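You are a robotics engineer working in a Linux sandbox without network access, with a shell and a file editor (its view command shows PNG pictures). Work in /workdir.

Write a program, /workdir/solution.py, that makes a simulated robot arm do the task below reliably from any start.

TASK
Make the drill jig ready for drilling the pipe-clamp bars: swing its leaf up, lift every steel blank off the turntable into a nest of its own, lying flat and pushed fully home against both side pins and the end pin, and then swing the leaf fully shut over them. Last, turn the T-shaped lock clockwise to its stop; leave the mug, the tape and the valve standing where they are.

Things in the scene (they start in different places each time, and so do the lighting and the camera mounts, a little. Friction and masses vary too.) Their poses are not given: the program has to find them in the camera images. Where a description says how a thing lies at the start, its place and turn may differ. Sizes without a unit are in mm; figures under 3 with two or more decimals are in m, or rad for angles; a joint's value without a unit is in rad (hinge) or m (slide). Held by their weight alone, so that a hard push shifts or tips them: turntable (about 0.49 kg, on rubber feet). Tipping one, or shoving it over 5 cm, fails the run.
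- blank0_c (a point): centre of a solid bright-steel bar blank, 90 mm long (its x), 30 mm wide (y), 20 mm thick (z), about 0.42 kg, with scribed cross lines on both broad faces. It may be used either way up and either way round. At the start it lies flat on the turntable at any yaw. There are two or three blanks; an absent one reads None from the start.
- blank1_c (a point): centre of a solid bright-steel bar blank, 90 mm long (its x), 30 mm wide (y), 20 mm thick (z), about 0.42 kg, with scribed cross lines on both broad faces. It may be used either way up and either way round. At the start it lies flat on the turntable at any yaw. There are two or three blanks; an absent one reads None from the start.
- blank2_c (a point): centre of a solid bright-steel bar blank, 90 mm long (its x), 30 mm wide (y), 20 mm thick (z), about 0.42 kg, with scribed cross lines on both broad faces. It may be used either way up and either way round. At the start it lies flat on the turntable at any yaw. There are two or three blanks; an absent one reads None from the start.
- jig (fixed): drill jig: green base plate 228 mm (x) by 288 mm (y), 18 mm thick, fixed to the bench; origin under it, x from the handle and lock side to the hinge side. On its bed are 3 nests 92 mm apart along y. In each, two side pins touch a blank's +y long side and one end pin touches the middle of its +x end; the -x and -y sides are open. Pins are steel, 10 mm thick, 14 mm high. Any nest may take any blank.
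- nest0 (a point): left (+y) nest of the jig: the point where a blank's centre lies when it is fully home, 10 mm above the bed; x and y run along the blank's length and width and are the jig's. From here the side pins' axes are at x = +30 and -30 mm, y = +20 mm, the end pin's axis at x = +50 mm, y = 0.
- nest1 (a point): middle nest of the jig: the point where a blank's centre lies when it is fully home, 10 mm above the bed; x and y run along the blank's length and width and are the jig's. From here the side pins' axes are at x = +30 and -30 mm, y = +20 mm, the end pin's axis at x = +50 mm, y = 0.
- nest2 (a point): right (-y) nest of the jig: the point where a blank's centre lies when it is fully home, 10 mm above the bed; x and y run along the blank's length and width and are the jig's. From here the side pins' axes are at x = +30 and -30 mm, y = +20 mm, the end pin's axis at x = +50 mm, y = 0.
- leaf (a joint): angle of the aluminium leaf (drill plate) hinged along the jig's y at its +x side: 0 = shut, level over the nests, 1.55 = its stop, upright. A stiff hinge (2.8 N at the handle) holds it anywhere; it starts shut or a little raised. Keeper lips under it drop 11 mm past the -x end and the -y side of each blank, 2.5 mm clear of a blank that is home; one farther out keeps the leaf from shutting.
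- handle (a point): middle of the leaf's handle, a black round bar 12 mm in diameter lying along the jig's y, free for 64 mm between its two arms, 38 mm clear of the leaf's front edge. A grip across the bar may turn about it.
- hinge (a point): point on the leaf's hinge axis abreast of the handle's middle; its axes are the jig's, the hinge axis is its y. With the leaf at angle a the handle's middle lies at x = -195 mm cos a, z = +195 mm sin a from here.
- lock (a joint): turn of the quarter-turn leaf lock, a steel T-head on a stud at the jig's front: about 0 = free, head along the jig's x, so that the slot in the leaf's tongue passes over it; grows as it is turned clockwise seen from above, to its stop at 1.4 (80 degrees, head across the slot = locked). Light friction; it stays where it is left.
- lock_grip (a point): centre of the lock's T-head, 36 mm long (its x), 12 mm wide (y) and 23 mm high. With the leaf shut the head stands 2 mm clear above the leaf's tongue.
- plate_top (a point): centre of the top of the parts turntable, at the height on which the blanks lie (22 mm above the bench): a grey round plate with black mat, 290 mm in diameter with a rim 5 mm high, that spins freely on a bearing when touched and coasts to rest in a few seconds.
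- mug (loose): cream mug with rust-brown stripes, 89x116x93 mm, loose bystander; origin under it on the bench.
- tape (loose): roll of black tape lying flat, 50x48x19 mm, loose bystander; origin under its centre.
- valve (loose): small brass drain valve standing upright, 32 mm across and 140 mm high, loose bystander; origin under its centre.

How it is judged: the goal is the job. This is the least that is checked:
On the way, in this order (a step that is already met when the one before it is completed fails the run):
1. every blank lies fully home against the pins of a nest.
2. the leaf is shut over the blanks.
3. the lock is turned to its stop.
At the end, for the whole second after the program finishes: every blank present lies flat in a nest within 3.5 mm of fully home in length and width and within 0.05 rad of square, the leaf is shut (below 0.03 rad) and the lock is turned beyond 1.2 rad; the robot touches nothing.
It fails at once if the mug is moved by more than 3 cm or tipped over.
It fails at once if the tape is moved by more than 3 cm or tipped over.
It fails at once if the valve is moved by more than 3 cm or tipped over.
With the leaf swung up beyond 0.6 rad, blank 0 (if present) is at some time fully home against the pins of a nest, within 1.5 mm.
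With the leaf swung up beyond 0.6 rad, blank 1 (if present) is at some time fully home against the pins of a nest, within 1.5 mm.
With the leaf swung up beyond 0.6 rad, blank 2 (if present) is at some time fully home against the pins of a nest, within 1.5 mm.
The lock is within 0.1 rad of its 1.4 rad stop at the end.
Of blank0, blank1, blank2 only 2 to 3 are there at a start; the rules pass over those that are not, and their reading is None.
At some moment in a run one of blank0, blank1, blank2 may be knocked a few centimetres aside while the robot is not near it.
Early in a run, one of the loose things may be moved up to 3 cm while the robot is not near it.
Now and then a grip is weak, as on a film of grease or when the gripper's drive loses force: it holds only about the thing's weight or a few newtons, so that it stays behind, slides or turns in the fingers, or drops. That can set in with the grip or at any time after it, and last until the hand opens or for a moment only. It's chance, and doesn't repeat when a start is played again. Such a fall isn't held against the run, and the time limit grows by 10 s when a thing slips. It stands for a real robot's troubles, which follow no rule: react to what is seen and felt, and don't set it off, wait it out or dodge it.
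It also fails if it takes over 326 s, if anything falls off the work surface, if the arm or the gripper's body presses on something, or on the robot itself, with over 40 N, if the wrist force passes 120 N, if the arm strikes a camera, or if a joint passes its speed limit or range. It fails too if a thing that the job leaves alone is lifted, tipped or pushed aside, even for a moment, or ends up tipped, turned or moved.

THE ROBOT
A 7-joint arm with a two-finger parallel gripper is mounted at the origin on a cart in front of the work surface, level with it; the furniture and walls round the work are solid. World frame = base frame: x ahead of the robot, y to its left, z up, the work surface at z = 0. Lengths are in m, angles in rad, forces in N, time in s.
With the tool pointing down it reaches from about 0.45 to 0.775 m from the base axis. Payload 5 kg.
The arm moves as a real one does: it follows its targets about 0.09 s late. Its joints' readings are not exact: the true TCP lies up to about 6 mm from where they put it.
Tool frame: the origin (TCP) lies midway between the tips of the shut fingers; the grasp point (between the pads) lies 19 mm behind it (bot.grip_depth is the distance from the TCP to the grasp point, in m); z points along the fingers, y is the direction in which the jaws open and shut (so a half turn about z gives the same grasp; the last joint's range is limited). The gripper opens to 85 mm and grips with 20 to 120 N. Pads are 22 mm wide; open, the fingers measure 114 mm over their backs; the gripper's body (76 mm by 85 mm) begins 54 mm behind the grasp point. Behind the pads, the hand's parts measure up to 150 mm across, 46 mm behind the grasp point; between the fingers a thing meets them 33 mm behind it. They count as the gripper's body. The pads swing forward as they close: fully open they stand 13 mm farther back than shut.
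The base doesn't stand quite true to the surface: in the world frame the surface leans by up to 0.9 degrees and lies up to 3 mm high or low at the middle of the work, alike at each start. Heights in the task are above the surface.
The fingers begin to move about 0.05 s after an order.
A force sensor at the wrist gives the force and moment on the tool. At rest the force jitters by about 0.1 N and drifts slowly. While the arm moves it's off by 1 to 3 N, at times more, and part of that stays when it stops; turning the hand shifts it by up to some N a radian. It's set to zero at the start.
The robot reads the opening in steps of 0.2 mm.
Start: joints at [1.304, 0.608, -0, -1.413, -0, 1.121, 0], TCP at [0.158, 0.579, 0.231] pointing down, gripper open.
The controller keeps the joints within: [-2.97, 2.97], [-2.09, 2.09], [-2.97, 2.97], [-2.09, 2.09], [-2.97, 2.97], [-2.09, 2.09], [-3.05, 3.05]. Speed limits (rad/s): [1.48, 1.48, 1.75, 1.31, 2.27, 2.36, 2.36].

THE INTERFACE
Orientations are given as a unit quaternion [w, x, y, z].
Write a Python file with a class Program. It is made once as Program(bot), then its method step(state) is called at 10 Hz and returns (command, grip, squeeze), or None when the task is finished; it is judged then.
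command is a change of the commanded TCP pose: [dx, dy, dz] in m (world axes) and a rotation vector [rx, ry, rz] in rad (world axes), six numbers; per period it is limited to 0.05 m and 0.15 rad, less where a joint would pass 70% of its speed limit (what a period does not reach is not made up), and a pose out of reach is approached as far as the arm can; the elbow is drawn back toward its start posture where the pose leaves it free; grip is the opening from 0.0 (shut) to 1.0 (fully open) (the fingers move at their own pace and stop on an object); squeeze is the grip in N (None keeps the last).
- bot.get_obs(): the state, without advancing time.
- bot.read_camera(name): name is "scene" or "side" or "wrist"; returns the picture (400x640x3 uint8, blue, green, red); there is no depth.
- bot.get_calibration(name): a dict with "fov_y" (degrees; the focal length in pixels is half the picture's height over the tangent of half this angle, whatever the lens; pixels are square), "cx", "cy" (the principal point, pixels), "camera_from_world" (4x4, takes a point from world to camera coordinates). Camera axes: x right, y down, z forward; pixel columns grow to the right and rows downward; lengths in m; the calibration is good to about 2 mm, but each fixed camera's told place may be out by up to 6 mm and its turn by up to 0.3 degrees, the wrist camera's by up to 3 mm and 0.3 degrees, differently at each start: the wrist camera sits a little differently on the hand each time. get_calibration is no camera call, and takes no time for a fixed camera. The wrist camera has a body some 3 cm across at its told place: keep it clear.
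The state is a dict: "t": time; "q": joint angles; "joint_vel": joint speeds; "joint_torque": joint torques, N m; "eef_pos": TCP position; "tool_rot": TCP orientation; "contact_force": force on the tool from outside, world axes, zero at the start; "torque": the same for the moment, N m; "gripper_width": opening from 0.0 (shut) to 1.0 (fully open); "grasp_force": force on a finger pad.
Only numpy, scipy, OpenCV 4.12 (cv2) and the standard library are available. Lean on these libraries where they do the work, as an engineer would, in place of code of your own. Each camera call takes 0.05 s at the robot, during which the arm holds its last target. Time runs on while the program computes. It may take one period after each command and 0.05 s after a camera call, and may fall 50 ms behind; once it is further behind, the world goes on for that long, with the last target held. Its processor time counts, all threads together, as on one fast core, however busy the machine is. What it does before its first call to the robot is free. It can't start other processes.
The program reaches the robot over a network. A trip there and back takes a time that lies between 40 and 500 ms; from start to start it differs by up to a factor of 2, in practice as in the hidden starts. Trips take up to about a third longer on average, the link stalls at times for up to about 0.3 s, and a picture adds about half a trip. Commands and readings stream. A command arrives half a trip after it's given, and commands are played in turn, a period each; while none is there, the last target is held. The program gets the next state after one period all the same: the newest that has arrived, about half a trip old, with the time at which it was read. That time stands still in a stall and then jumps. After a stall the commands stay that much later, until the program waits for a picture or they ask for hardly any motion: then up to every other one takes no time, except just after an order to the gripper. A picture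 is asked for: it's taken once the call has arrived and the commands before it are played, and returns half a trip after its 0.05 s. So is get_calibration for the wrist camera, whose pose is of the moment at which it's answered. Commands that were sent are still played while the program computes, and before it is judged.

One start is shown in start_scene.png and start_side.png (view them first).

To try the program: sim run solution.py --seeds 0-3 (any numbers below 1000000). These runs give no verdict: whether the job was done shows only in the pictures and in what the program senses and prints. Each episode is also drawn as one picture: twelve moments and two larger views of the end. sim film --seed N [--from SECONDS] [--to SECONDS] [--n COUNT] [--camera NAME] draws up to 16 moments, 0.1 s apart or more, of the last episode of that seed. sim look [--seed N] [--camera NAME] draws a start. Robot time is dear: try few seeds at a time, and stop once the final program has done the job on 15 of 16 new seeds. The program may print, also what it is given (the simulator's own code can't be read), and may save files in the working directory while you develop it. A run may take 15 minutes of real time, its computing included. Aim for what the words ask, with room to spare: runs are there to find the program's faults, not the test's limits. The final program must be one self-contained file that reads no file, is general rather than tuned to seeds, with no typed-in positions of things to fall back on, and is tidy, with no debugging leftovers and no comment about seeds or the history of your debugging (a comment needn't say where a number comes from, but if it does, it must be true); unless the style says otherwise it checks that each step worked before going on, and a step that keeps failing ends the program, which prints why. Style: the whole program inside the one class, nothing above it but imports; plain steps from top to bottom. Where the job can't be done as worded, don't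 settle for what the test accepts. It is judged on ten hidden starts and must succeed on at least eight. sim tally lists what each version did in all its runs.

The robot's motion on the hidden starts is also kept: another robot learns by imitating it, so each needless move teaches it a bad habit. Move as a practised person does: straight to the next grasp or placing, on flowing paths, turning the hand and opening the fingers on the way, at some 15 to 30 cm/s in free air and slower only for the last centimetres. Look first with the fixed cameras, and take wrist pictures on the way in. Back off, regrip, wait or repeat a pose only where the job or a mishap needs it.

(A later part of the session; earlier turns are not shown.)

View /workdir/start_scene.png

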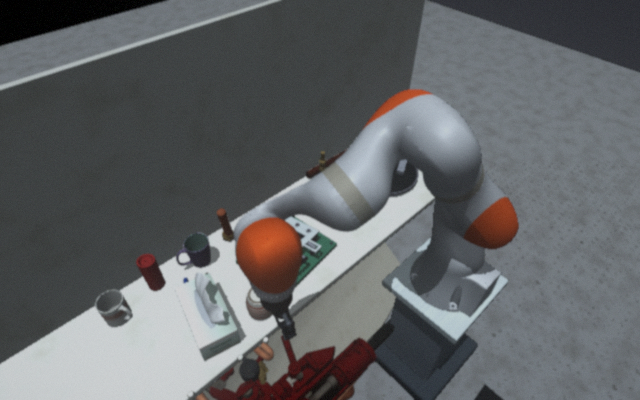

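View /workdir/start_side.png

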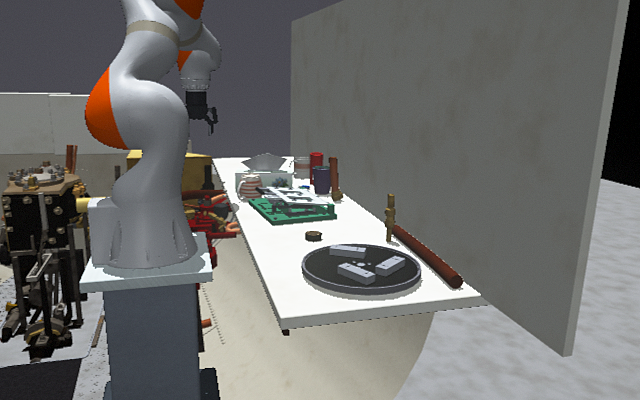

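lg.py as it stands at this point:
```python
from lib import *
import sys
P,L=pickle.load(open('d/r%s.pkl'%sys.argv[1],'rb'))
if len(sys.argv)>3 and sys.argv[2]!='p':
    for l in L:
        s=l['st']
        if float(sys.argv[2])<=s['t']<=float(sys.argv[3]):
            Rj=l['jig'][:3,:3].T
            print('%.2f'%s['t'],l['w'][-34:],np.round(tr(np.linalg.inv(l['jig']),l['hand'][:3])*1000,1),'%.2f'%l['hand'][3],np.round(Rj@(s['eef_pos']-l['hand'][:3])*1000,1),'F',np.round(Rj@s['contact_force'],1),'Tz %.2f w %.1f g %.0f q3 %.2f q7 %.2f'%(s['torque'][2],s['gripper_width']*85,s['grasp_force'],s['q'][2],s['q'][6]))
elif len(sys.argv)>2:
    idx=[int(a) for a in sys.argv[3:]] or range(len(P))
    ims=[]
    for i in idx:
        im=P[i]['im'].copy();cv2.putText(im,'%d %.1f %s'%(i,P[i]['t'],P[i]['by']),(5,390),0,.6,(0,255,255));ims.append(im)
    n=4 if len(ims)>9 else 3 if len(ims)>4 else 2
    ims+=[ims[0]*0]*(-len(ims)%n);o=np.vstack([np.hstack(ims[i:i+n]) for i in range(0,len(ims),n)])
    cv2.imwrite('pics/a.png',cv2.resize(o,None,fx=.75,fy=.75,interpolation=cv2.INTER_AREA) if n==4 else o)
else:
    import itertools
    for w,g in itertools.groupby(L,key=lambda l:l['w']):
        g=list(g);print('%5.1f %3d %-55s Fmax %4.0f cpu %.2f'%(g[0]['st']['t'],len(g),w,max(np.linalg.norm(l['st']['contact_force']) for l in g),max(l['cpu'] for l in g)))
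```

```bash
cd /workdir; python3 lg.py 90112 31.8 34.0; python3 lg.py 90112 38.8 40.6; python3 lg.py 90102 5.6 8.4;  python3 lg.py 90103 6.3 9.3; python3 lg.py 90104 25.2 26.6; python3 lg.py 90096 47.4 48.8;  python3 lg.py 90096 51.9 53; python3 lg.py 90111 35.6 38
```

```text
31.85 load_blanks/place_blank/look/hold [ -4. -96.  63.] -3.20 [-0.5  0.6  4.8] F [-0.6 -0.7 -5.5] Tz 0.03 w 29.0 g 35 q3 -0.38 q7 2.28
31.95 oad_blanks/place_blank/seat/follow [ -4.1 -94.1  54.2] -3.20 [-0.2  0.6  4.3] F [-1.5 -0.9 -4.6] Tz 0.03 w 29.0 g 35 q3 -0.36 q7 2.29
32.29 oad_blanks/place_blank/seat/follow [ -4.  -95.2  45.1] -3.20 [-0.1  1.4 12. ] F [-1.1 -0.3 -2.6] Tz 0.02 w 29.0 g 35 q3 -0.34 q7 2.31
32.40 oad_blanks/place_blank/seat/follow [ -3.9 -96.2  34.5] -3.20 [-0.1  2.  19.8] F [-0.9 -0.4 -1.4] Tz 0.01 w 29.0 g 35 q3 -0.33 q7 2.32
32.50 oad_blanks/place_blank/seat/follow [ -3.5 -96.   27.4] -3.20 [-0.3  1.  19.2] F [-1.  -0.6 -2.6] Tz 0.01 w 29.0 g 35 q3 -0.31 q7 2.32
32.60 oad_blanks/place_blank/seat/follow [ -1.5 -94.   24.9] -3.20 [-2.4 -1.9 11.8] F [-1.6 -0.8 -4.4] Tz 0.02 w 29.0 g 35 q3 -0.29 q7 2.33
32.70 oad_blanks/place_blank/seat/follow [ -0.1 -92.6  24.5] -3.20 [-3.5 -3.2  4.5] F [-1.3 -1.2 -5.5] Tz -0.01 w 29.0 g 35 q3 -0.28 q7 2.33
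32.80 oad_blanks/place_blank/seat/follow [  0.4 -92.1  24.5] -3.20 [-2.4 -2.3  1. ] F [-0.3  0.  -5.1] Tz -0.02 w 29.0 g 35 q3 -0.27 q7 2.34
32.89 oad_blanks/place_blank/seat/follow [  0.5 -92.   24.5] -3.20 [-1.1 -1.   0.1] F [-0.8  0.1 -4.2] Tz 0.02 w 29.0 g 35 q3 -0.26 q7 2.35
32.99 load_blanks/place_blank/seat/hold [  0.5 -92.   24.5] -3.20 [-0.3 -0.3 -0. ] F [-0.9 -0.4 -4.2] Tz 0.02 w 29.0 g 35 q3 -0.25 q7 2.36
33.09 load_blanks/place_blank/seat [  0.9 -91.6  24.5] -3.20 [-0.4 -0.4 -0. ] F [-0.8 -0.8 -3.9] Tz 0.00 w 29.0 g 35 q3 -0.24 q7 2.37
33.19 load_blanks/place_blank/seat [  1.3 -91.2  24.5] -3.20 [-0.8 -0.8 -0. ] F [-1.3 -1.1 -3.9] Tz 0.00 w 29.0 g 35 q3 -0.23 q7 2.38
33.30 load_blanks/place_blank/seat [  1.6 -90.9  24.5] -3.20 [-0.8 -0.9  0. ] F [-4.2 -4.2 -3. ] Tz -0.05 w 29.0 g 35 q3 -0.22 q7 2.39
33.40 ad_blanks/place_blank/release/hold [  1.6 -90.9  24.5] -3.20 [-0.7 -0.8  0. ] F [-7.3 -7.1 -2.3] Tz -0.03 w 29.0 g 35 q3 -0.21 q7 2.39
33.50 ad_blanks/place_blank/release/hold [  1.6 -90.9  24.5] -3.20 [-0.6 -0.7  0. ] F [-7.5 -8.8 -2.3] Tz -0.03 w 29.6 g 17 q3 -0.21 q7 2.40
33.59 load_blanks/place_blank/follow [  1.7 -90.7  28. ] -3.20 [ 0.  -0.4 -3.4] F [-1.  -0.6  0.3] Tz 0.01 w 42.2 g 0 q3 -0.20 q7 2.41
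33.70 load_blanks/place_blank/follow [  1.9 -89.3  40.8] -3.20 [ -0.2  -1.6 -15.9] F [-1.3 -0.4 -0.6] Tz -0.01 w 45.9 g 0 q3 -0.19 q7 2.41
33.79 load_blanks/place_blank/follow [  2.8 -85.4  62.5] -3.20 [ -1.1  -5.3 -34.9] F [-1.  -0.3 -2.2] Tz 0.02 w 45.9 g 0 q3 -0.19 q7 2.42
33.90 load_blanks/place_blank/follow [  4.4 -78.3  87. ] -3.20 [ -2.5 -11.  -47.8] F [-0.6 -0.2 -1.8] Tz 0.03 w 45.9 g 0 q3 -0.18 q7 2.43
33.99 load_blanks/place_blank/follow [  6.7 -68.2 110.5] -3.20 [ -4.1 -18.1 -53.5] F [-1.8 -0.4 -0.6] Tz 0.01 w 45.9 g 0 q3 -0.18 q7 2.44
38.85 oad_blanks/place_blank/seat/follow [ -3.9 -94.9  46.7] -3.20 [ 0.3  1.4 10.4] F [-0.9 -0.  -3. ] Tz 0.04 w 28.8 g 39 q3 -0.04 q7 2.53
38.95 oad_blanks/place_blank/seat/follow [ -4.1 -95.9  37.3] -3.20 [ 0.4  2.2 17.7] F [-0.8 -0.  -2.3] Tz 0.03 w 28.8 g 39 q3 -0.04 q7 2.53
39.06 oad_blanks/place_blank/seat/follow [ -3.7 -95.6  31. ] -3.20 [-0.1  0.8 17.1] F [-1.2  0.3 -3. ] Tz 0.01 w 28.8 g 39 q3 -0.03 q7 2.53
39.15 oad_blanks/place_blank/seat/follow [ -1.7 -93.6  28.8] -3.20 [-2.3 -2.  11.1] F [-1.3 -0.6 -4. ] Tz 0.02 w 28.8 g 39 q3 -0.03 q7 2.53
39.26 oad_blanks/place_blank/seat/follow [ -0.4 -92.3  28.5] -3.20 [-3.3 -3.1  4. ] F [-1.8 -0.5 -4.5] Tz 0.04 w 28.8 g 39 q3 -0.03 q7 2.53
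39.36 oad_blanks/place_blank/seat/follow [  0.2 -91.8  28.5] -3.20 [-2.3 -2.2  0.9] F [-0.9 -0.7 -4.8] Tz 0.01 w 28.8 g 39 q3 -0.03 q7 2.54
39.45 oad_blanks/place_blank/seat/follow [  0.3 -91.7  28.5] -3.20 [-1.1 -1.   0.1] F [-1.4 -0.4 -3.8] Tz 0.04 w 28.8 g 39 q3 -0.03 q7 2.54
39.56 load_blanks/place_blank/seat/hold [  0.3 -91.7  28.5] -3.20 [-0.3 -0.2  0. ] F [-1.5 -0.4 -3.8] Tz 0.02 w 28.8 g 39 q3 -0.03 q7 2.54
39.66 load_blanks/place_blank/seat [  0.6 -91.3  28.5] -3.20 [-0.4 -0.5  0. ] F [-1.3 -0.8 -3.6] Tz 0.02 w 28.8 g 39 q3 -0.02 q7 2.55
39.76 load_blanks/place_blank/seat [  0.9 -90.9  28.5] -3.20 [-0.6 -0.8  0. ] F [-1.7 -1.  -3.6] Tz 0.04 w 28.8 g 39 q3 -0.02 q7 2.55
39.86 load_blanks/place_blank/seat [  1.2 -90.6  28.5] -3.20 [-0.6 -0.9  0. ] F [-2.1 -3.5 -3.5] Tz -0.05 w 28.8 g 39 q3 -0.02 q7 2.55
39.96 load_blanks/place_blank/seat [  1.3 -90.5  28.5] -3.20 [-0.6 -0.9  0.1] F [-4.1 -6.3 -3.1] Tz -0.07 w 28.8 g 39 q3 -0.02 q7 2.55
40.06 ad_blanks/place_blank/release/hold [  1.3 -90.5  28.5] -3.20 [-0.6 -0.8  0.1] F [-6.1 -8.7 -2.7] Tz -0.07 w 28.8 g 39 q3 -0.02 q7 2.55
40.15 ad_blanks/place_blank/release/hold [  1.3 -90.5  28.5] -3.20 [-0.6 -0.8  0.1] F [ -7.5 -10.   -2.3] Tz -0.07 w 28.8 g 39 q3 -0.02 q7 2.55
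40.25 load_blanks/place_blank/follow [  1.4 -90.2  31.9] -3.20 [ 0.  -0.4 -3.3] F [-0.9 -0.   0.4] Tz 0.03 w 41.8 g 0 q3 -0.02 q7 2.55
40.35 load_blanks/place_blank/follow [  1.6 -88.9  44.4] -3.20 [ -0.2  -1.6 -15.7] F [-1.4 -0.7 -0.5] Tz 0.06 w 45.9 g 0 q3 -0.02 q7 2.55
40.46 load_blanks/place_blank/follow [  2.4 -85.2  65.7] -3.20 [ -1.   -5.1 -34.2] F [-1.4 -0.3 -2.6] Tz 0.02 w 45.9 g 0 q3 -0.02 q7 2.56
40.56 load_blanks/place_blank/follow [  4.1 -78.1  89.8] -3.20 [ -2.5 -11.  -48.1] F [-1.2 -1.1 -2.7] Tz 0.02 w 45.9 g 0 q3 -0.02 q7 2.56
5.70 open_leaf/swing_leaf/grip/hold [-90.4  45.8  89. ] -1.74 [-0.1  0.   0.7] F [-0.1 -0.1  0. ] Tz 0.01 w 38.0 g 0 q3 -0.32 q7 1.26
5.79 open_leaf/swing_leaf/grip/hold [-90.4  45.8  89. ] -1.74 [-0.   0.   0.1] F [-0.3 -0.1 -0.2] Tz 0.01 w 36.5 g 0 q3 -0.32 q7 1.26
5.89 open_leaf/swing_leaf/grip/hold [-90.4  45.8  89. ] -1.74 [-0.  0. -0.] F [-0.4 -0.2  0.5] Tz 0.01 w 22.2 g 0 q3 -0.31 q7 1.26
6.00 open_leaf/swing_leaf/grip/hold [-90.4  45.8  89. ] -1.74 [0.6 0.  0.1] F [ 5.3  0.5 -5.2] Tz 0.03 w 11.0 g 25 q3 -0.31 q7 1.26
6.10 open_leaf/swing_leaf [-90.1  45.8  89.5] -1.74 [ 0.3 -0.  -0.4] F [ 6.9  0.7 -4.6] Tz 0.05 w 11.0 g 25 q3 -0.31 q7 1.26
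6.20 open_leaf/swing_leaf [-89.2  45.8  91.9] -1.74 [-0.6 -0.  -2.8] F [ 7.1  0.8 -4.7] Tz 0.05 w 11.0 g 25 q3 -0.31 q7 1.26
6.30 open_leaf/swing_leaf [-87.1  45.9  97.4] -1.74 [-2.8  0.  -8.2] F [ 7.   0.7 -8. ] Tz 0.03 w 11.0 g 24 q3 -0.31 q7 1.26
6.40 open_leaf/swing_leaf [-83.3  45.9 106.4] -1.74 [ -6.3   0.  -16.6] F [ 5.5  0.9 -8. ] Tz 0.05 w 11.0 g 24 q3 -0.32 q7 1.26
6.49 open_leaf/swing_leaf [-77.5  45.9 118.2] -1.74 [-11.4   0.  -26.3] F [ 4.3  0.1 -8.4] Tz 0.05 w 11.0 g 24 q3 -0.32 q7 1.27
6.60 open_leaf/swing_leaf [-70.   45.8 131.3] -1.74 [-16.9   0.1 -33.6] F [ 0.5 -1.2 -8.9] Tz 0.03 w 11.0 g 24 q3 -0.31 q7 1.28
6.69 open_leaf/swing_leaf [-61.2  45.8 144.3] -1.74 [-22.6   0.2 -38.7] F [-3.3 -0.9 -7.7] Tz 0.03 w 11.0 g 24 q3 -0.32 q7 1.29
6.80 open_leaf/swing_leaf [-51.5  45.8 156.6] -1.74 [-26.7   0.2 -38.7] F [-10.4   0.2  -2.4] Tz 0.03 w 11.0 g 25 q3 -0.32 q7 1.30
6.90 open_leaf/swing_leaf [-40.9  45.8 168.2] -1.74 [-30.4   0.2 -37.5] F [-19.6  -0.1   4. ] Tz 0.02 w 11.0 g 25 q3 -0.33 q7 1.31
7.00 open_leaf/swing_leaf [-29.6  45.8 179. ] -1.74 [-33.6   0.3 -35.5] F [-26.9   0.5  11.9] Tz 0.02 w 11.0 g 26 q3 -0.33 q7 1.32
7.09 open_leaf/swing_leaf [-17.5  45.8 188.9] -1.74 [-37.3   0.3 -34.2] F [-34.9   1.2  20.8] Tz 0.01 w 11.0 g 27 q3 -0.34 q7 1.33
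7.19 open_leaf/swing_leaf [ -4.8  45.8 198.1] -1.74 [-40.    0.4 -31.6] F [-41.8   2.4  31.7] Tz -0.00 w 11.0 g 28 q3 -0.34 q7 1.34
7.29 open_leaf/swing_leaf [  8.6  45.9 206.3] -1.74 [-42.3   0.4 -28.8] F [-47.9   3.   44. ] Tz -0.02 w 11.0 g 29 q3 -0.33 q7 1.35
7.39 open_leaf/swing_leaf [ 22.4  46.  213.5] -1.74 [-44.1   0.3 -25.7] F [-50.4   5.1  54.2] Tz -0.03 w 11.0 g 30 q3 -0.32 q7 1.37
7.49 open_leaf/swing_leaf [ 37.   46.  219.4] -1.74 [-45.2   0.3 -22. ] F [-35.4   6.   45.1] Tz 0.01 w 11.0 g 29 q3 -0.31 q7 1.37
7.60 open_leaf/swing_leaf [ 51.5  46.1 223.5] -1.74 [-44.1   0.2 -17.3] F [-15.2   5.7  17.9] Tz 0.04 w 11.0 g 26 q3 -0.30 q7 1.38
7.70 open_leaf/swing_leaf [ 64.4  46.2 226.1] -1.74 [-42.7   0.2 -12.8] F [-10.1   5.6   8.9] Tz -0.00 w 11.0 g 25 q3 -0.29 q7 1.39
7.79 open_leaf/swing_leaf [ 74.1  46.3 227.4] -1.74 [-39.    0.2  -8.8] F [-9.4  5.5  9.2] Tz -0.01 w 11.0 g 24 q3 -0.27 q7 1.40
7.90 open_leaf/swing_leaf [ 79.9  46.3 228. ] -1.74 [-29.3   0.2  -4.7] F [-7.2  3.3  4.4] Tz 0.03 w 11.0 g 24 q3 -0.26 q7 1.41
7.99 open_leaf/swing_leaf [ 82.5  46.4 228.2] -1.74 [-20.1   0.2  -2.6] F [-5.7  4.1  4. ] Tz 0.03 w 11.0 g 24 q3 -0.25 q7 1.41
8.10 open_leaf/swing_leaf [ 83.   46.4 228.3] -1.74 [-10.    0.2  -1. ] F [-3.9  3.1  5.2] Tz -0.00 w 11.0 g 24 q3 -0.24 q7 1.42
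8.20 open_leaf/swing_leaf/release/hold [ 83.   46.4 228.3] -1.74 [-4.1  0.2 -0.5] F [-4.3  3.1  3. ] Tz 0.04 w 11.0 g 24 q3 -0.23 q7 1.42
8.30 open_leaf/swing_leaf/release/hold [ 83.   46.4 228.3] -1.74 [-1.3  0.2 -0.2] F [-4.8  3.   2.8] Tz 0.02 w 11.0 g 24 q3 -0.22 q7 1.43
8.40 open_leaf/swing_leaf/release/hold [ 83.   46.4 228.3] -1.74 [-0.4  0.2 -0.1] F [0.2 0.1 0.3] Tz 0.01 w 13.5 g 0 q3 -0.21 q7 1.43
6.40 open_leaf/swing_leaf/grip/hold [-100.    45.8   30. ] -1.47 [ 0.  0. -0.] F [ 1.   1.5 -0.2] Tz 0.01 w 27.3 g 0 q3 -0.29 q7 0.68
6.50 open_leaf/swing_leaf/grip/hold [-100.    45.8   30. ] -1.47 [ 0.  0. -0.] F [3.3 3.3 0.2] Tz 0.01 w 12.4 g 4 q3 -0.28 q7 0.68
6.60 open_leaf/swing_leaf/grip/hold [-100.    45.8   30. ] -1.47 [ 0.4 -0.   0.1] F [ 5.8  2.1 -1.3] Tz 0.06 w 11.0 g 24 q3 -0.27 q7 0.69
6.70 open_leaf/swing_leaf [-99.9  45.8  30.6] -1.47 [ 0.3 -0.  -0.5] F [ 5.9  2.1 -1.5] Tz 0.06 w 11.0 g 24 q3 -0.26 q7 0.70
6.80 open_leaf/swing_leaf [-99.8  45.8  33.2] -1.47 [ 0.2 -0.  -3.2] F [ 5.7  1.8 -1.3] Tz 0.05 w 11.0 g 24 q3 -0.25 q7 0.71
6.90 open_leaf/swing_leaf [-99.5  45.8  39.4] -1.47 [-0.1 -0.  -9. ] F [ 6.1  0.9 -5.5] Tz 0.03 w 11.0 g 24 q3 -0.25 q7 0.72
6.99 open_leaf/swing_leaf [-98.6  45.8  49.6] -1.47 [ -1.    0.  -17.6] F [ 5.   0.3 -6. ] Tz 0.06 w 11.0 g 24 q3 -0.24 q7 0.73
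7.10 open_leaf/swing_leaf [-96.6  45.8  63.2] -1.47 [ -2.9   0.  -26.4] F [ 3.2  0.6 -7.5] Tz 0.07 w 11.0 g 24 q3 -0.24 q7 0.74
7.19 open_leaf/swing_leaf [-93.2  45.8  78.6] -1.47 [ -5.9   0.1 -34.2] F [ 1.5  0.2 -7.2] Tz 0.05 w 11.0 g 24 q3 -0.25 q7 0.75
7.30 open_leaf/swing_leaf [-88.3  45.8  94.3] -1.47 [ -9.4   0.2 -37.1] F [-1.7 -0.4 -7.7] Tz 0.03 w 11.0 g 24 q3 -0.26 q7 0.76
7.40 open_leaf/swing_leaf [-82.2  45.7 109.5] -1.47 [-12.9   0.3 -37.8] F [-7.6  0.  -6. ] Tz 0.07 w 11.0 g 23 q3 -0.27 q7 0.78
7.50 open_leaf/swing_leaf [-75.   45.7 124.2] -1.47 [-16.2   0.3 -37.1] F [-10.7   1.6  -1.5] Tz 0.02 w 11.0 g 23 q3 -0.28 q7 0.80
7.60 open_leaf/swing_leaf [-66.6  45.7 138.3] -1.47 [-19.4   0.4 -35.9] F [-15.8   1.6   0.4] Tz 0.06 w 11.0 g 24 q3 -0.29 q7 0.82
7.70 open_leaf/swing_leaf [-57.1  45.7 151.6] -1.47 [-22.5   0.5 -34.4] F [-21.6   2.    4.2] Tz 0.04 w 11.0 g 24 q3 -0.29 q7 0.84
7.79 open_leaf/swing_leaf [-46.6  45.8 164.2] -1.47 [-26.2   0.5 -33.8] F [-26.    3.6   9.4] Tz 0.03 w 11.0 g 24 q3 -0.29 q7 0.87
7.90 open_leaf/swing_leaf [-35.1  45.8 175.9] -1.47 [-28.3   0.5 -30.7] F [-32.7   4.4  16. ] Tz 0.02 w 11.0 g 25 q3 -0.29 q7 0.89
8.00 open_leaf/swing_leaf [-22.9  45.9 186.8] -1.47 [-30.8   0.5 -28.6] F [-38.2   7.   25.2] Tz 0.01 w 11.0 g 26 q3 -0.29 q7 0.91
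8.10 open_leaf/swing_leaf [ -9.8  46.  196.6] -1.47 [-33.1   0.5 -26.2] F [-43.3   9.7  35. ] Tz 0.01 w 11.0 g 27 q3 -0.28 q7 0.93
8.19 open_leaf/swing_leaf [  4.   46.1 205.5] -1.47 [-36.1   0.4 -24.5] F [-46.3  10.2  43.6] Tz -0.02 w 11.0 g 28 q3 -0.27 q7 0.95
8.30 open_leaf/swing_leaf [ 18.4  46.3 213.2] -1.47 [-36.6   0.3 -20.7] F [-43.5  13.3  52. ] Tz -0.03 w 11.0 g 28 q3 -0.26 q7 0.97
8.40 open_leaf/swing_leaf [ 33.6  46.5 219.3] -1.47 [-37.4   0.1 -17.4] F [-25.2  11.7  33.5] Tz 0.05 w 11.0 g 26 q3 -0.25 q7 0.99
8.50 open_leaf/swing_leaf [ 48.8  46.6 223.6] -1.47 [-37.5   0.1 -13.7] F [-10.8   8.4   9.9] Tz 0.05 w 11.0 g 23 q3 -0.24 q7 1.01
8.60 open_leaf/swing_leaf [ 62.3  46.6 226.4] -1.47 [-35.8   0.1  -9.8] F [-10.2   7.2  14.1] Tz 0.01 w 11.0 g 23 q3 -0.23 q7 1.03
8.70 open_leaf/swing_leaf [ 72.4  46.7 227.8] -1.47 [-30.7   0.   -6.1] F [-5.8  5.   6.2] Tz 0.04 w 11.0 g 23 q3 -0.22 q7 1.05
8.80 open_leaf/swing_leaf [ 78.6  46.7 228.4] -1.47 [-22.6   0.   -3.3] F [-4.8  4.6  4.8] Tz 0.03 w 11.0 g 23 q3 -0.21 q7 1.06
8.90 open_leaf/swing_leaf [ 81.2  46.8 228.6] -1.47 [-13.6   0.   -1.5] F [-2.9  3.7  4.1] Tz 0.05 w 11.0 g 23 q3 -0.20 q7 1.07
8.99 open_leaf/swing_leaf [ 81.8  46.8 228.8] -1.47 [-6.9  0.1 -0.7] F [-3.4  2.5  5.1] Tz 0.02 w 11.0 g 23 q3 -0.19 q7 1.08
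9.10 open_leaf/swing_leaf/release/hold [ 81.8  46.8 228.8] -1.47 [-2.2  0.1 -0.2] F [-3.7  2.4  6.4] Tz 0.03 w 11.0 g 23 q3 -0.19 q7 1.09
9.20 open_leaf/swing_leaf/release/hold [ 81.8  46.8 228.8] -1.47 [-0.6  0.1  0. ] F [-4.2  2.7  5.6] Tz 0.03 w 11.0 g 23 q3 -0.18 q7 1.09
9.30 open_leaf/swing_leaf/release/hold [ 81.8  46.8 228.8] -1.47 [-0.  0. -0.] F [ 0.7  1.8 -0. ] Tz -0.01 w 21.8 g 0 q3 -0.17 q7 1.10
25.23 load_blanks/pick_blank/grip/hold [-102.6  304.7   27.1] -0.17 [-0.   0.   0.2] F [ 0.4  0.9 -0.5] Tz 0.01 w 52.0 g 0 q3 0.33 q7 0.74
25.32 load_blanks/pick_blank/grip/hold [-102.6  304.7   27.1] -0.17 [-0. -0.  0.] F [-0.2  0.6 -0.4] Tz 0.00 w 41.2 g 0 q3 0.33 q7 0.74
25.43 load_blanks/pick_blank/grip/hold [-102.6  304.7   27.1] -0.17 [0.1 0.  0.1] F [-0.8 -0.1 11. ] Tz 0.07 w 29.0 g 37 q3 0.33 q7 0.74
25.52 d_blanks/place_blank/travel/follow [-102.7  304.5   30.9] -0.17 [ 0.2  0.2 -3.7] F [-0.8 -0.1  8.7] Tz 0.06 w 29.0 g 37 q3 0.33 q7 0.74
25.63 d_blanks/place_blank/travel/follow [-104.7  299.3   42.4] -0.23 [  2.3   5.3 -15.1] F [ 0.9  0.8 -0.7] Tz -0.01 w 29.0 g 36 q3 0.33 q7 0.74
25.73 d_blanks/place_blank/travel/follow [-109.2  288.1   50.9] -0.34 [  6.4  16.3 -21. ] F [ 0.   2.6 -3.6] Tz 0.01 w 29.4 g 17 q3 0.33 q7 0.74
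25.83 d_blanks/place_blank/travel/follow [-114.4  275.1   55.7] -0.47 [ 10.2  25.8 -17.2] F [ 1.5  3.1 -1.4] Tz 0.00 w 29.4 g 9 q3 0.32 q7 0.75
25.93 d_blanks/place_blank/travel/follow [-119.5  262.    58.4] -0.61 [ 11.9  29.9 -10.7] F [0.6 1.2 0.9] Tz 0.01 w 17.8 g 0 q3 0.30 q7 0.79
25.98 ad_blanks/pick_blank/travel/follow [-119.5  262.    61.9] -0.61 [  9.5  23.9 -10.7] F [0.  1.5 1.3] Tz -0.01 w 9.6 g 0 q3 0.29 q7 0.82
26.13 ad_blanks/pick_blank/travel/follow [-119.   262.8   74.4] -0.60 [  1.4   3.9 -17.2] F [-1.2 -1.6  0.5] Tz -0.04 w 0.0 g 0 q3 0.24 q7 0.93
26.23 ad_blanks/pick_blank/travel/follow [-115.6  267.7   95.3] -0.58 [ -3.7  -5.4 -35.1] F [ 0.3  0.6 -1. ] Tz 0.00 w 9.6 g 0 q3 0.23 q7 0.95
26.33 ad_blanks/pick_blank/travel/follow [-104.6  282.9  110.9] -0.50 [-14.7 -20.5 -42.6] F [-1.3  0.2 -2.3] Tz -0.02 w 24.5 g 0 q3 0.23 q7 0.94
26.43 ad_blanks/pick_blank/travel/follow [-90.  302.9 111.9] -0.39 [-27.2 -37.6 -27.1] F [-1.2  0.   0.8] Tz -0.02 w 39.4 g 0 q3 0.24 q7 0.91
26.53 ad_blanks/pick_blank/travel/follow [-75.6 322.6 111.7] -0.29 [-34.2 -47.2  -9.3] F [-1.  -0.7  1.4] Tz 0.01 w 51.6 g 0 q3 0.26 q7 0.87
47.47 load_blanks/pick_blank/grip/hold [-41.2  63.1  23.2] 3.03 [-0.  -0.   0.1] F [-0.4 -0.1 -0.2] Tz 0.00 w 42.0 g 0 q3 0.14 q7 -2.32
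47.58 load_blanks/pick_blank/grip/hold [-41.2  63.1  23.2] 3.03 [0.  0.  0.1] F [-1.8 -0.5  8.1] Tz 0.01 w 29.0 g 34 q3 0.13 q7 -2.33
47.67 d_blanks/place_blank/travel/follow [-41.2  63.2  26.7] 3.03 [ 0.1  0.1 -3.4] F [-0.5 -0.4  5. ] Tz -0.00 w 29.0 g 35 q3 0.13 q7 -2.33
47.77 d_blanks/place_blank/travel/follow [-40.7  63.6  39.5] 3.03 [ -0.4  -0.4 -16.1] F [ 0.4  0.6 -2.9] Tz 0.01 w 29.0 g 35 q3 0.13 q7 -2.33
47.86 d_blanks/place_blank/travel/follow [-36.1  66.8  60.5] 3.03 [ -5.3  -3.8 -35.2] F [-0.5 -0.1 -5.4] Tz -0.01 w 29.0 g 35 q3 0.12 q7 -2.34
47.96 d_blanks/place_blank/travel/follow [-20.6  77.   63.1] 3.03 [-20.5 -13.8 -29.1] F [-1.3 -0.5 -0.4] Tz -0.03 w 28.8 g 35 q3 0.12 q7 -2.34
48.08 ch_for_blanks/survey/travel/follow [-20.6  77.   66.7] 3.03 [-18.1 -12.2 -18.2] F [-1.3 -0.4 -2. ] Tz -0.02 w 14.3 g 0 q3 0.12 q7 -2.35
48.17 ch_for_blanks/survey/travel/follow [-20.6  77.1  79.9] 3.03 [ -9.5  -6.4 -19.7] F [-2.2 -0.   2.2] Tz 0.00 w 0.8 g 0 q3 0.12 q7 -2.36
48.27 ch_for_blanks/survey/travel/follow [-20.6  77.3 102.6] 3.03 [ -0.7  -0.8 -38. ] F [ 0.8  0.5 -0.2] Tz 0.02 w 8.4 g 0 q3 0.12 q7 -2.36
48.38 ch_for_blanks/survey/travel/follow [-20.6  77.5 129. ] 3.02 [ -0.2  -0.6 -56.6] F [-0.8 -0.1 -1. ] Tz -0.01 w 23.3 g 0 q3 0.11 q7 -2.37
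48.48 ch_for_blanks/survey/travel/follow [-20.5  77.7 155.3] 3.02 [ -0.1  -0.6 -66. ] F [-0.8  0.2 -0.8] Tz 0.00 w 38.2 g 0 q3 0.11 q7 -2.37
48.57 ch_for_blanks/survey/travel/follow [-20.5  77.9 181.7] 3.01 [  0.   -0.5 -70.6] F [-0.3 -1.4 -0.3] Tz 0.01 w 51.6 g 0 q3 0.11 q7 -2.37
48.67 ch_for_blanks/survey/travel/follow [-20.5  78.1 208. ] 3.00 [  0.1  -0.5 -70.8] F [-0.2  0.2 -0.3] Tz 0.00 w 66.3 g 0 q3 0.11 q7 -2.38
48.77 ch_for_blanks/survey/travel/follow [-20.5  78.3 233.6] 2.99 [  0.2  -0.4 -67.8] F [-0.4  0.1 -0.1] Tz -0.01 w 80.8 g 0 q3 0.11 q7 -2.38
51.92 d_blanks/pick_blank/descend/follow [-41.   63.5  25. ] 3.03 [-0.1  0.  15.8] F [-0.2 -0.3 -1.3] Tz -0.00 w 42.0 g 0 q3 0.06 q7 -2.40
52.02 d_blanks/pick_blank/descend/follow [-41.   63.4  23.3] 3.03 [-0.1 -0.   8.2] F [-1.1  0.3  0.1] Tz 0.02 w 42.0 g 0 q3 0.05 q7 -2.40
52.11 d_blanks/pick_blank/descend/follow [-41.   63.4  22.9] 3.03 [-0.1 -0.   3.7] F [-0.6  0.  -0.8] Tz -0.01 w 42.0 g 0 q3 0.05 q7 -2.40
52.22 load_blanks/pick_blank/grip/hold [-41.   63.4  22.9] 3.03 [-0.1 -0.   0.9] F [-0.4  0.3 -0.9] Tz 0.01 w 42.0 g 0 q3 0.05 q7 -2.40
52.32 load_blanks/pick_blank/grip/hold [-41.   63.4  22.9] 3.03 [-0.  -0.   0.1] F [-1.  -0.1  0. ] Tz -0.03 w 42.0 g 0 q3 0.05 q7 -2.41
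52.42 load_blanks/pick_blank/grip/hold [-41.   63.4  22.9] 3.03 [0. 0. 0.] F [-3.4 -7.8 31.6] Tz 0.00 w 29.0 g 32 q3 0.05 q7 -2.41
52.52 d_blanks/place_blank/travel/follow [-40.9  63.5  26.4] 3.03 [ 0.1  0.1 -3.4] F [-0.7 -0.3  5. ] Tz 0.02 w 29.0 g 35 q3 0.04 q7 -2.41
52.61 d_blanks/place_blank/travel/follow [-40.5  63.9  39.2] 3.03 [ -0.4  -0.4 -16.1] F [ 0.1  0.7 -3.1] Tz -0.00 w 29.0 g 35 q3 0.04 q7 -2.41
52.71 d_blanks/place_blank/travel/follow [-36.   67.   60.3] 3.03 [ -5.1  -3.6 -34.9] F [-1.   0.1 -6.9] Tz 0.00 w 29.0 g 35 q3 0.04 q7 -2.41
52.81 d_blanks/place_blank/travel/follow [-20.6  77.1  63.1] 3.03 [-20.1 -13.5 -28.2] F [-2.5 -1.4 -6.1] Tz 0.00 w 29.0 g 35 q3 0.04 q7 -2.41
52.91 d_blanks/place_blank/travel/follow [-11.2  83.3  63. ] 3.03 [-26.1 -17.3 -10.6] F [-2.9 -1.6  0. ] Tz 0.00 w 29.0 g 35 q3 0.04 q7 -2.41
35.63 shut_leaf/swing_leaf [-95.9  44.9  68.5] 1.47 [19.   0.1 51.4] F [ 1.6 -5.   1.8] Tz 0.07 w 11.0 g 24 q3 -0.03 q7 -0.81
35.73 shut_leaf/swing_leaf [-98.2  44.8  55.5] 1.47 [14.4  0.1 50.3] F [ 0.5 -4.   3.6] Tz 0.06 w 11.0 g 24 q3 -0.03 q7 -0.81
35.83 shut_leaf/swing_leaf [-99.2  44.7  45.6] 1.47 [ 9.8  0.2 45.4] F [ 2.4 -4.1  1.6] Tz 0.05 w 11.0 g 24 q3 -0.03 q7 -0.80
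35.93 shut_leaf/swing_leaf [-99.6  44.7  39.7] 1.47 [ 5.9  0.2 36.4] F [ 1.6 -2.9  2.3] Tz 0.05 w 11.0 g 24 q3 -0.03 q7 -0.79
36.03 shut_leaf/swing_leaf [-99.7  44.7  37.2] 1.47 [ 3.   0.2 25.1] F [ 2.  -1.6  1. ] Tz 0.06 w 11.0 g 24 q3 -0.02 q7 -0.79
36.13 shut_leaf/swing_leaf [-99.7  44.6  36.6] 1.47 [ 1.3  0.2 14.3] F [ 1.8 -0.3  1.2] Tz 0.01 w 11.0 g 24 q3 -0.02 q7 -0.79
36.22 shut_leaf/swing_leaf [-99.7  44.6  35.6] 1.47 [0.6 0.2 8.6] F [ 2.4 -0.7  2. ] Tz 0.05 w 11.0 g 24 q3 -0.02 q7 -0.78
36.33 shut_leaf/swing_leaf [-99.7  44.6  34.7] 1.47 [0.3 0.1 4.1] F [ 3.2 -0.2  2.5] Tz 0.06 w 11.0 g 24 q3 -0.02 q7 -0.78
36.42 shut_leaf/swing_leaf [-99.7  44.6  33.7] 1.47 [0.2 0.1 3.5] F [ 2.5 -0.7  2.3] Tz 0.05 w 11.0 g 24 q3 -0.02 q7 -0.78
36.52 shut_leaf/swing_leaf [-99.7  44.6  32.7] 1.47 [0.2 0.2 3.6] F [ 2.  -1.   2.3] Tz 0.06 w 11.0 g 24 q3 -0.02 q7 -0.78
36.64 shut_leaf/swing_leaf [-99.7  44.6  31.7] 1.47 [0.2 0.2 3.4] F [ 1.2 -0.4  2.2] Tz 0.06 w 11.0 g 24 q3 -0.02 q7 -0.78
36.73 shut_leaf/swing_leaf [-99.7  44.6  30.7] 1.47 [0.1 0.2 3.5] F [ 1.  -0.2  2.7] Tz 0.05 w 11.0 g 24 q3 -0.02 q7 -0.78
36.83 shut_leaf/swing_leaf [-99.7  44.6  29.8] 1.47 [0.1 0.2 3.5] F [-0.1 -0.   2.1] Tz 0.06 w 11.0 g 24 q3 -0.02 q7 -0.78
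36.92 shut_leaf/swing_leaf [-99.7  44.6  28.8] 1.47 [0.1 0.2 3.6] F [ 0.5 -0.1  2.4] Tz 0.05 w 11.0 g 24 q3 -0.02 q7 -0.78
37.03 shut_leaf/swing_leaf [-99.7  44.6  27.8] 1.47 [0.1 0.2 3.5] F [-0.1  0.1  2.5] Tz 0.05 w 11.0 g 24 q3 -0.01 q7 -0.78
37.13 shut_leaf/swing_leaf [-99.7  44.6  26.8] 1.47 [0.1 0.2 3.5] F [0.1 0.4 0.7] Tz 0.05 w 11.0 g 24 q3 -0.01 q7 -0.78
37.19 shut_leaf/swing_leaf [-99.7  44.6  25.9] 1.47 [0.1 0.2 3.9] F [0.1 0.3 2.2] Tz 0.04 w 11.0 g 24 q3 -0.01 q7 -0.78
37.19 shut_leaf/swing_leaf [-99.7  44.6  24.9] 1.47 [0.  0.2 4.9] F [0.1 0.3 2.2] Tz 0.04 w 11.0 g 24 q3 -0.01 q7 -0.78
37.43 shut_leaf/swing_leaf/release/hold [-99.7  44.6  24.9] 1.47 [0.  0.2 3. ] F [-7.7 -6.9 51.6] Tz 0.09 w 11.0 g 29 q3 -0.01 q7 -0.78
37.53 shut_leaf/swing_leaf/release/hold [-99.7  44.6  24.9] 1.47 [0.1 0.3 2.7] F [-8.7 -7.5 56.4] Tz 0.10 w 11.0 g 30 q3 -0.01 q7 -0.78
37.63 shut_leaf/swing_leaf/release/hold [-99.7  44.6  24.9] 1.47 [0.1 0.4 1.9] F [-9.6 -6.6 57.2] Tz 0.10 w 11.0 g 31 q3 -0.01 q7 -0.78
37.74 shut_leaf/swing_leaf/release/hold [-99.7  44.6  24.9] 1.47 [0.  0.4 0.7] F [-0.4 -1.6  0.1] Tz 0.02 w 14.7 g 0 q3 -0.01 q7 -0.78
37.83 shut_leaf/swing_leaf/release/hold [-99.7  44.6  24.9] 1.47 [-0.   0.1  0.1] F [ 0.1 -0.1 -0.1] Tz 0.02 w 28.0 g 0 q3 -0.01 q7 -0.78
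37.94 shut_leaf/travel/follow [-99.7  44.6  28.7] 1.47 [-0.  -0.  -3.8] F [ 0.  -0.2 -0.4] Tz 0.00 w 38.0 g 0 q3 -0.01 q7 -0.78
```

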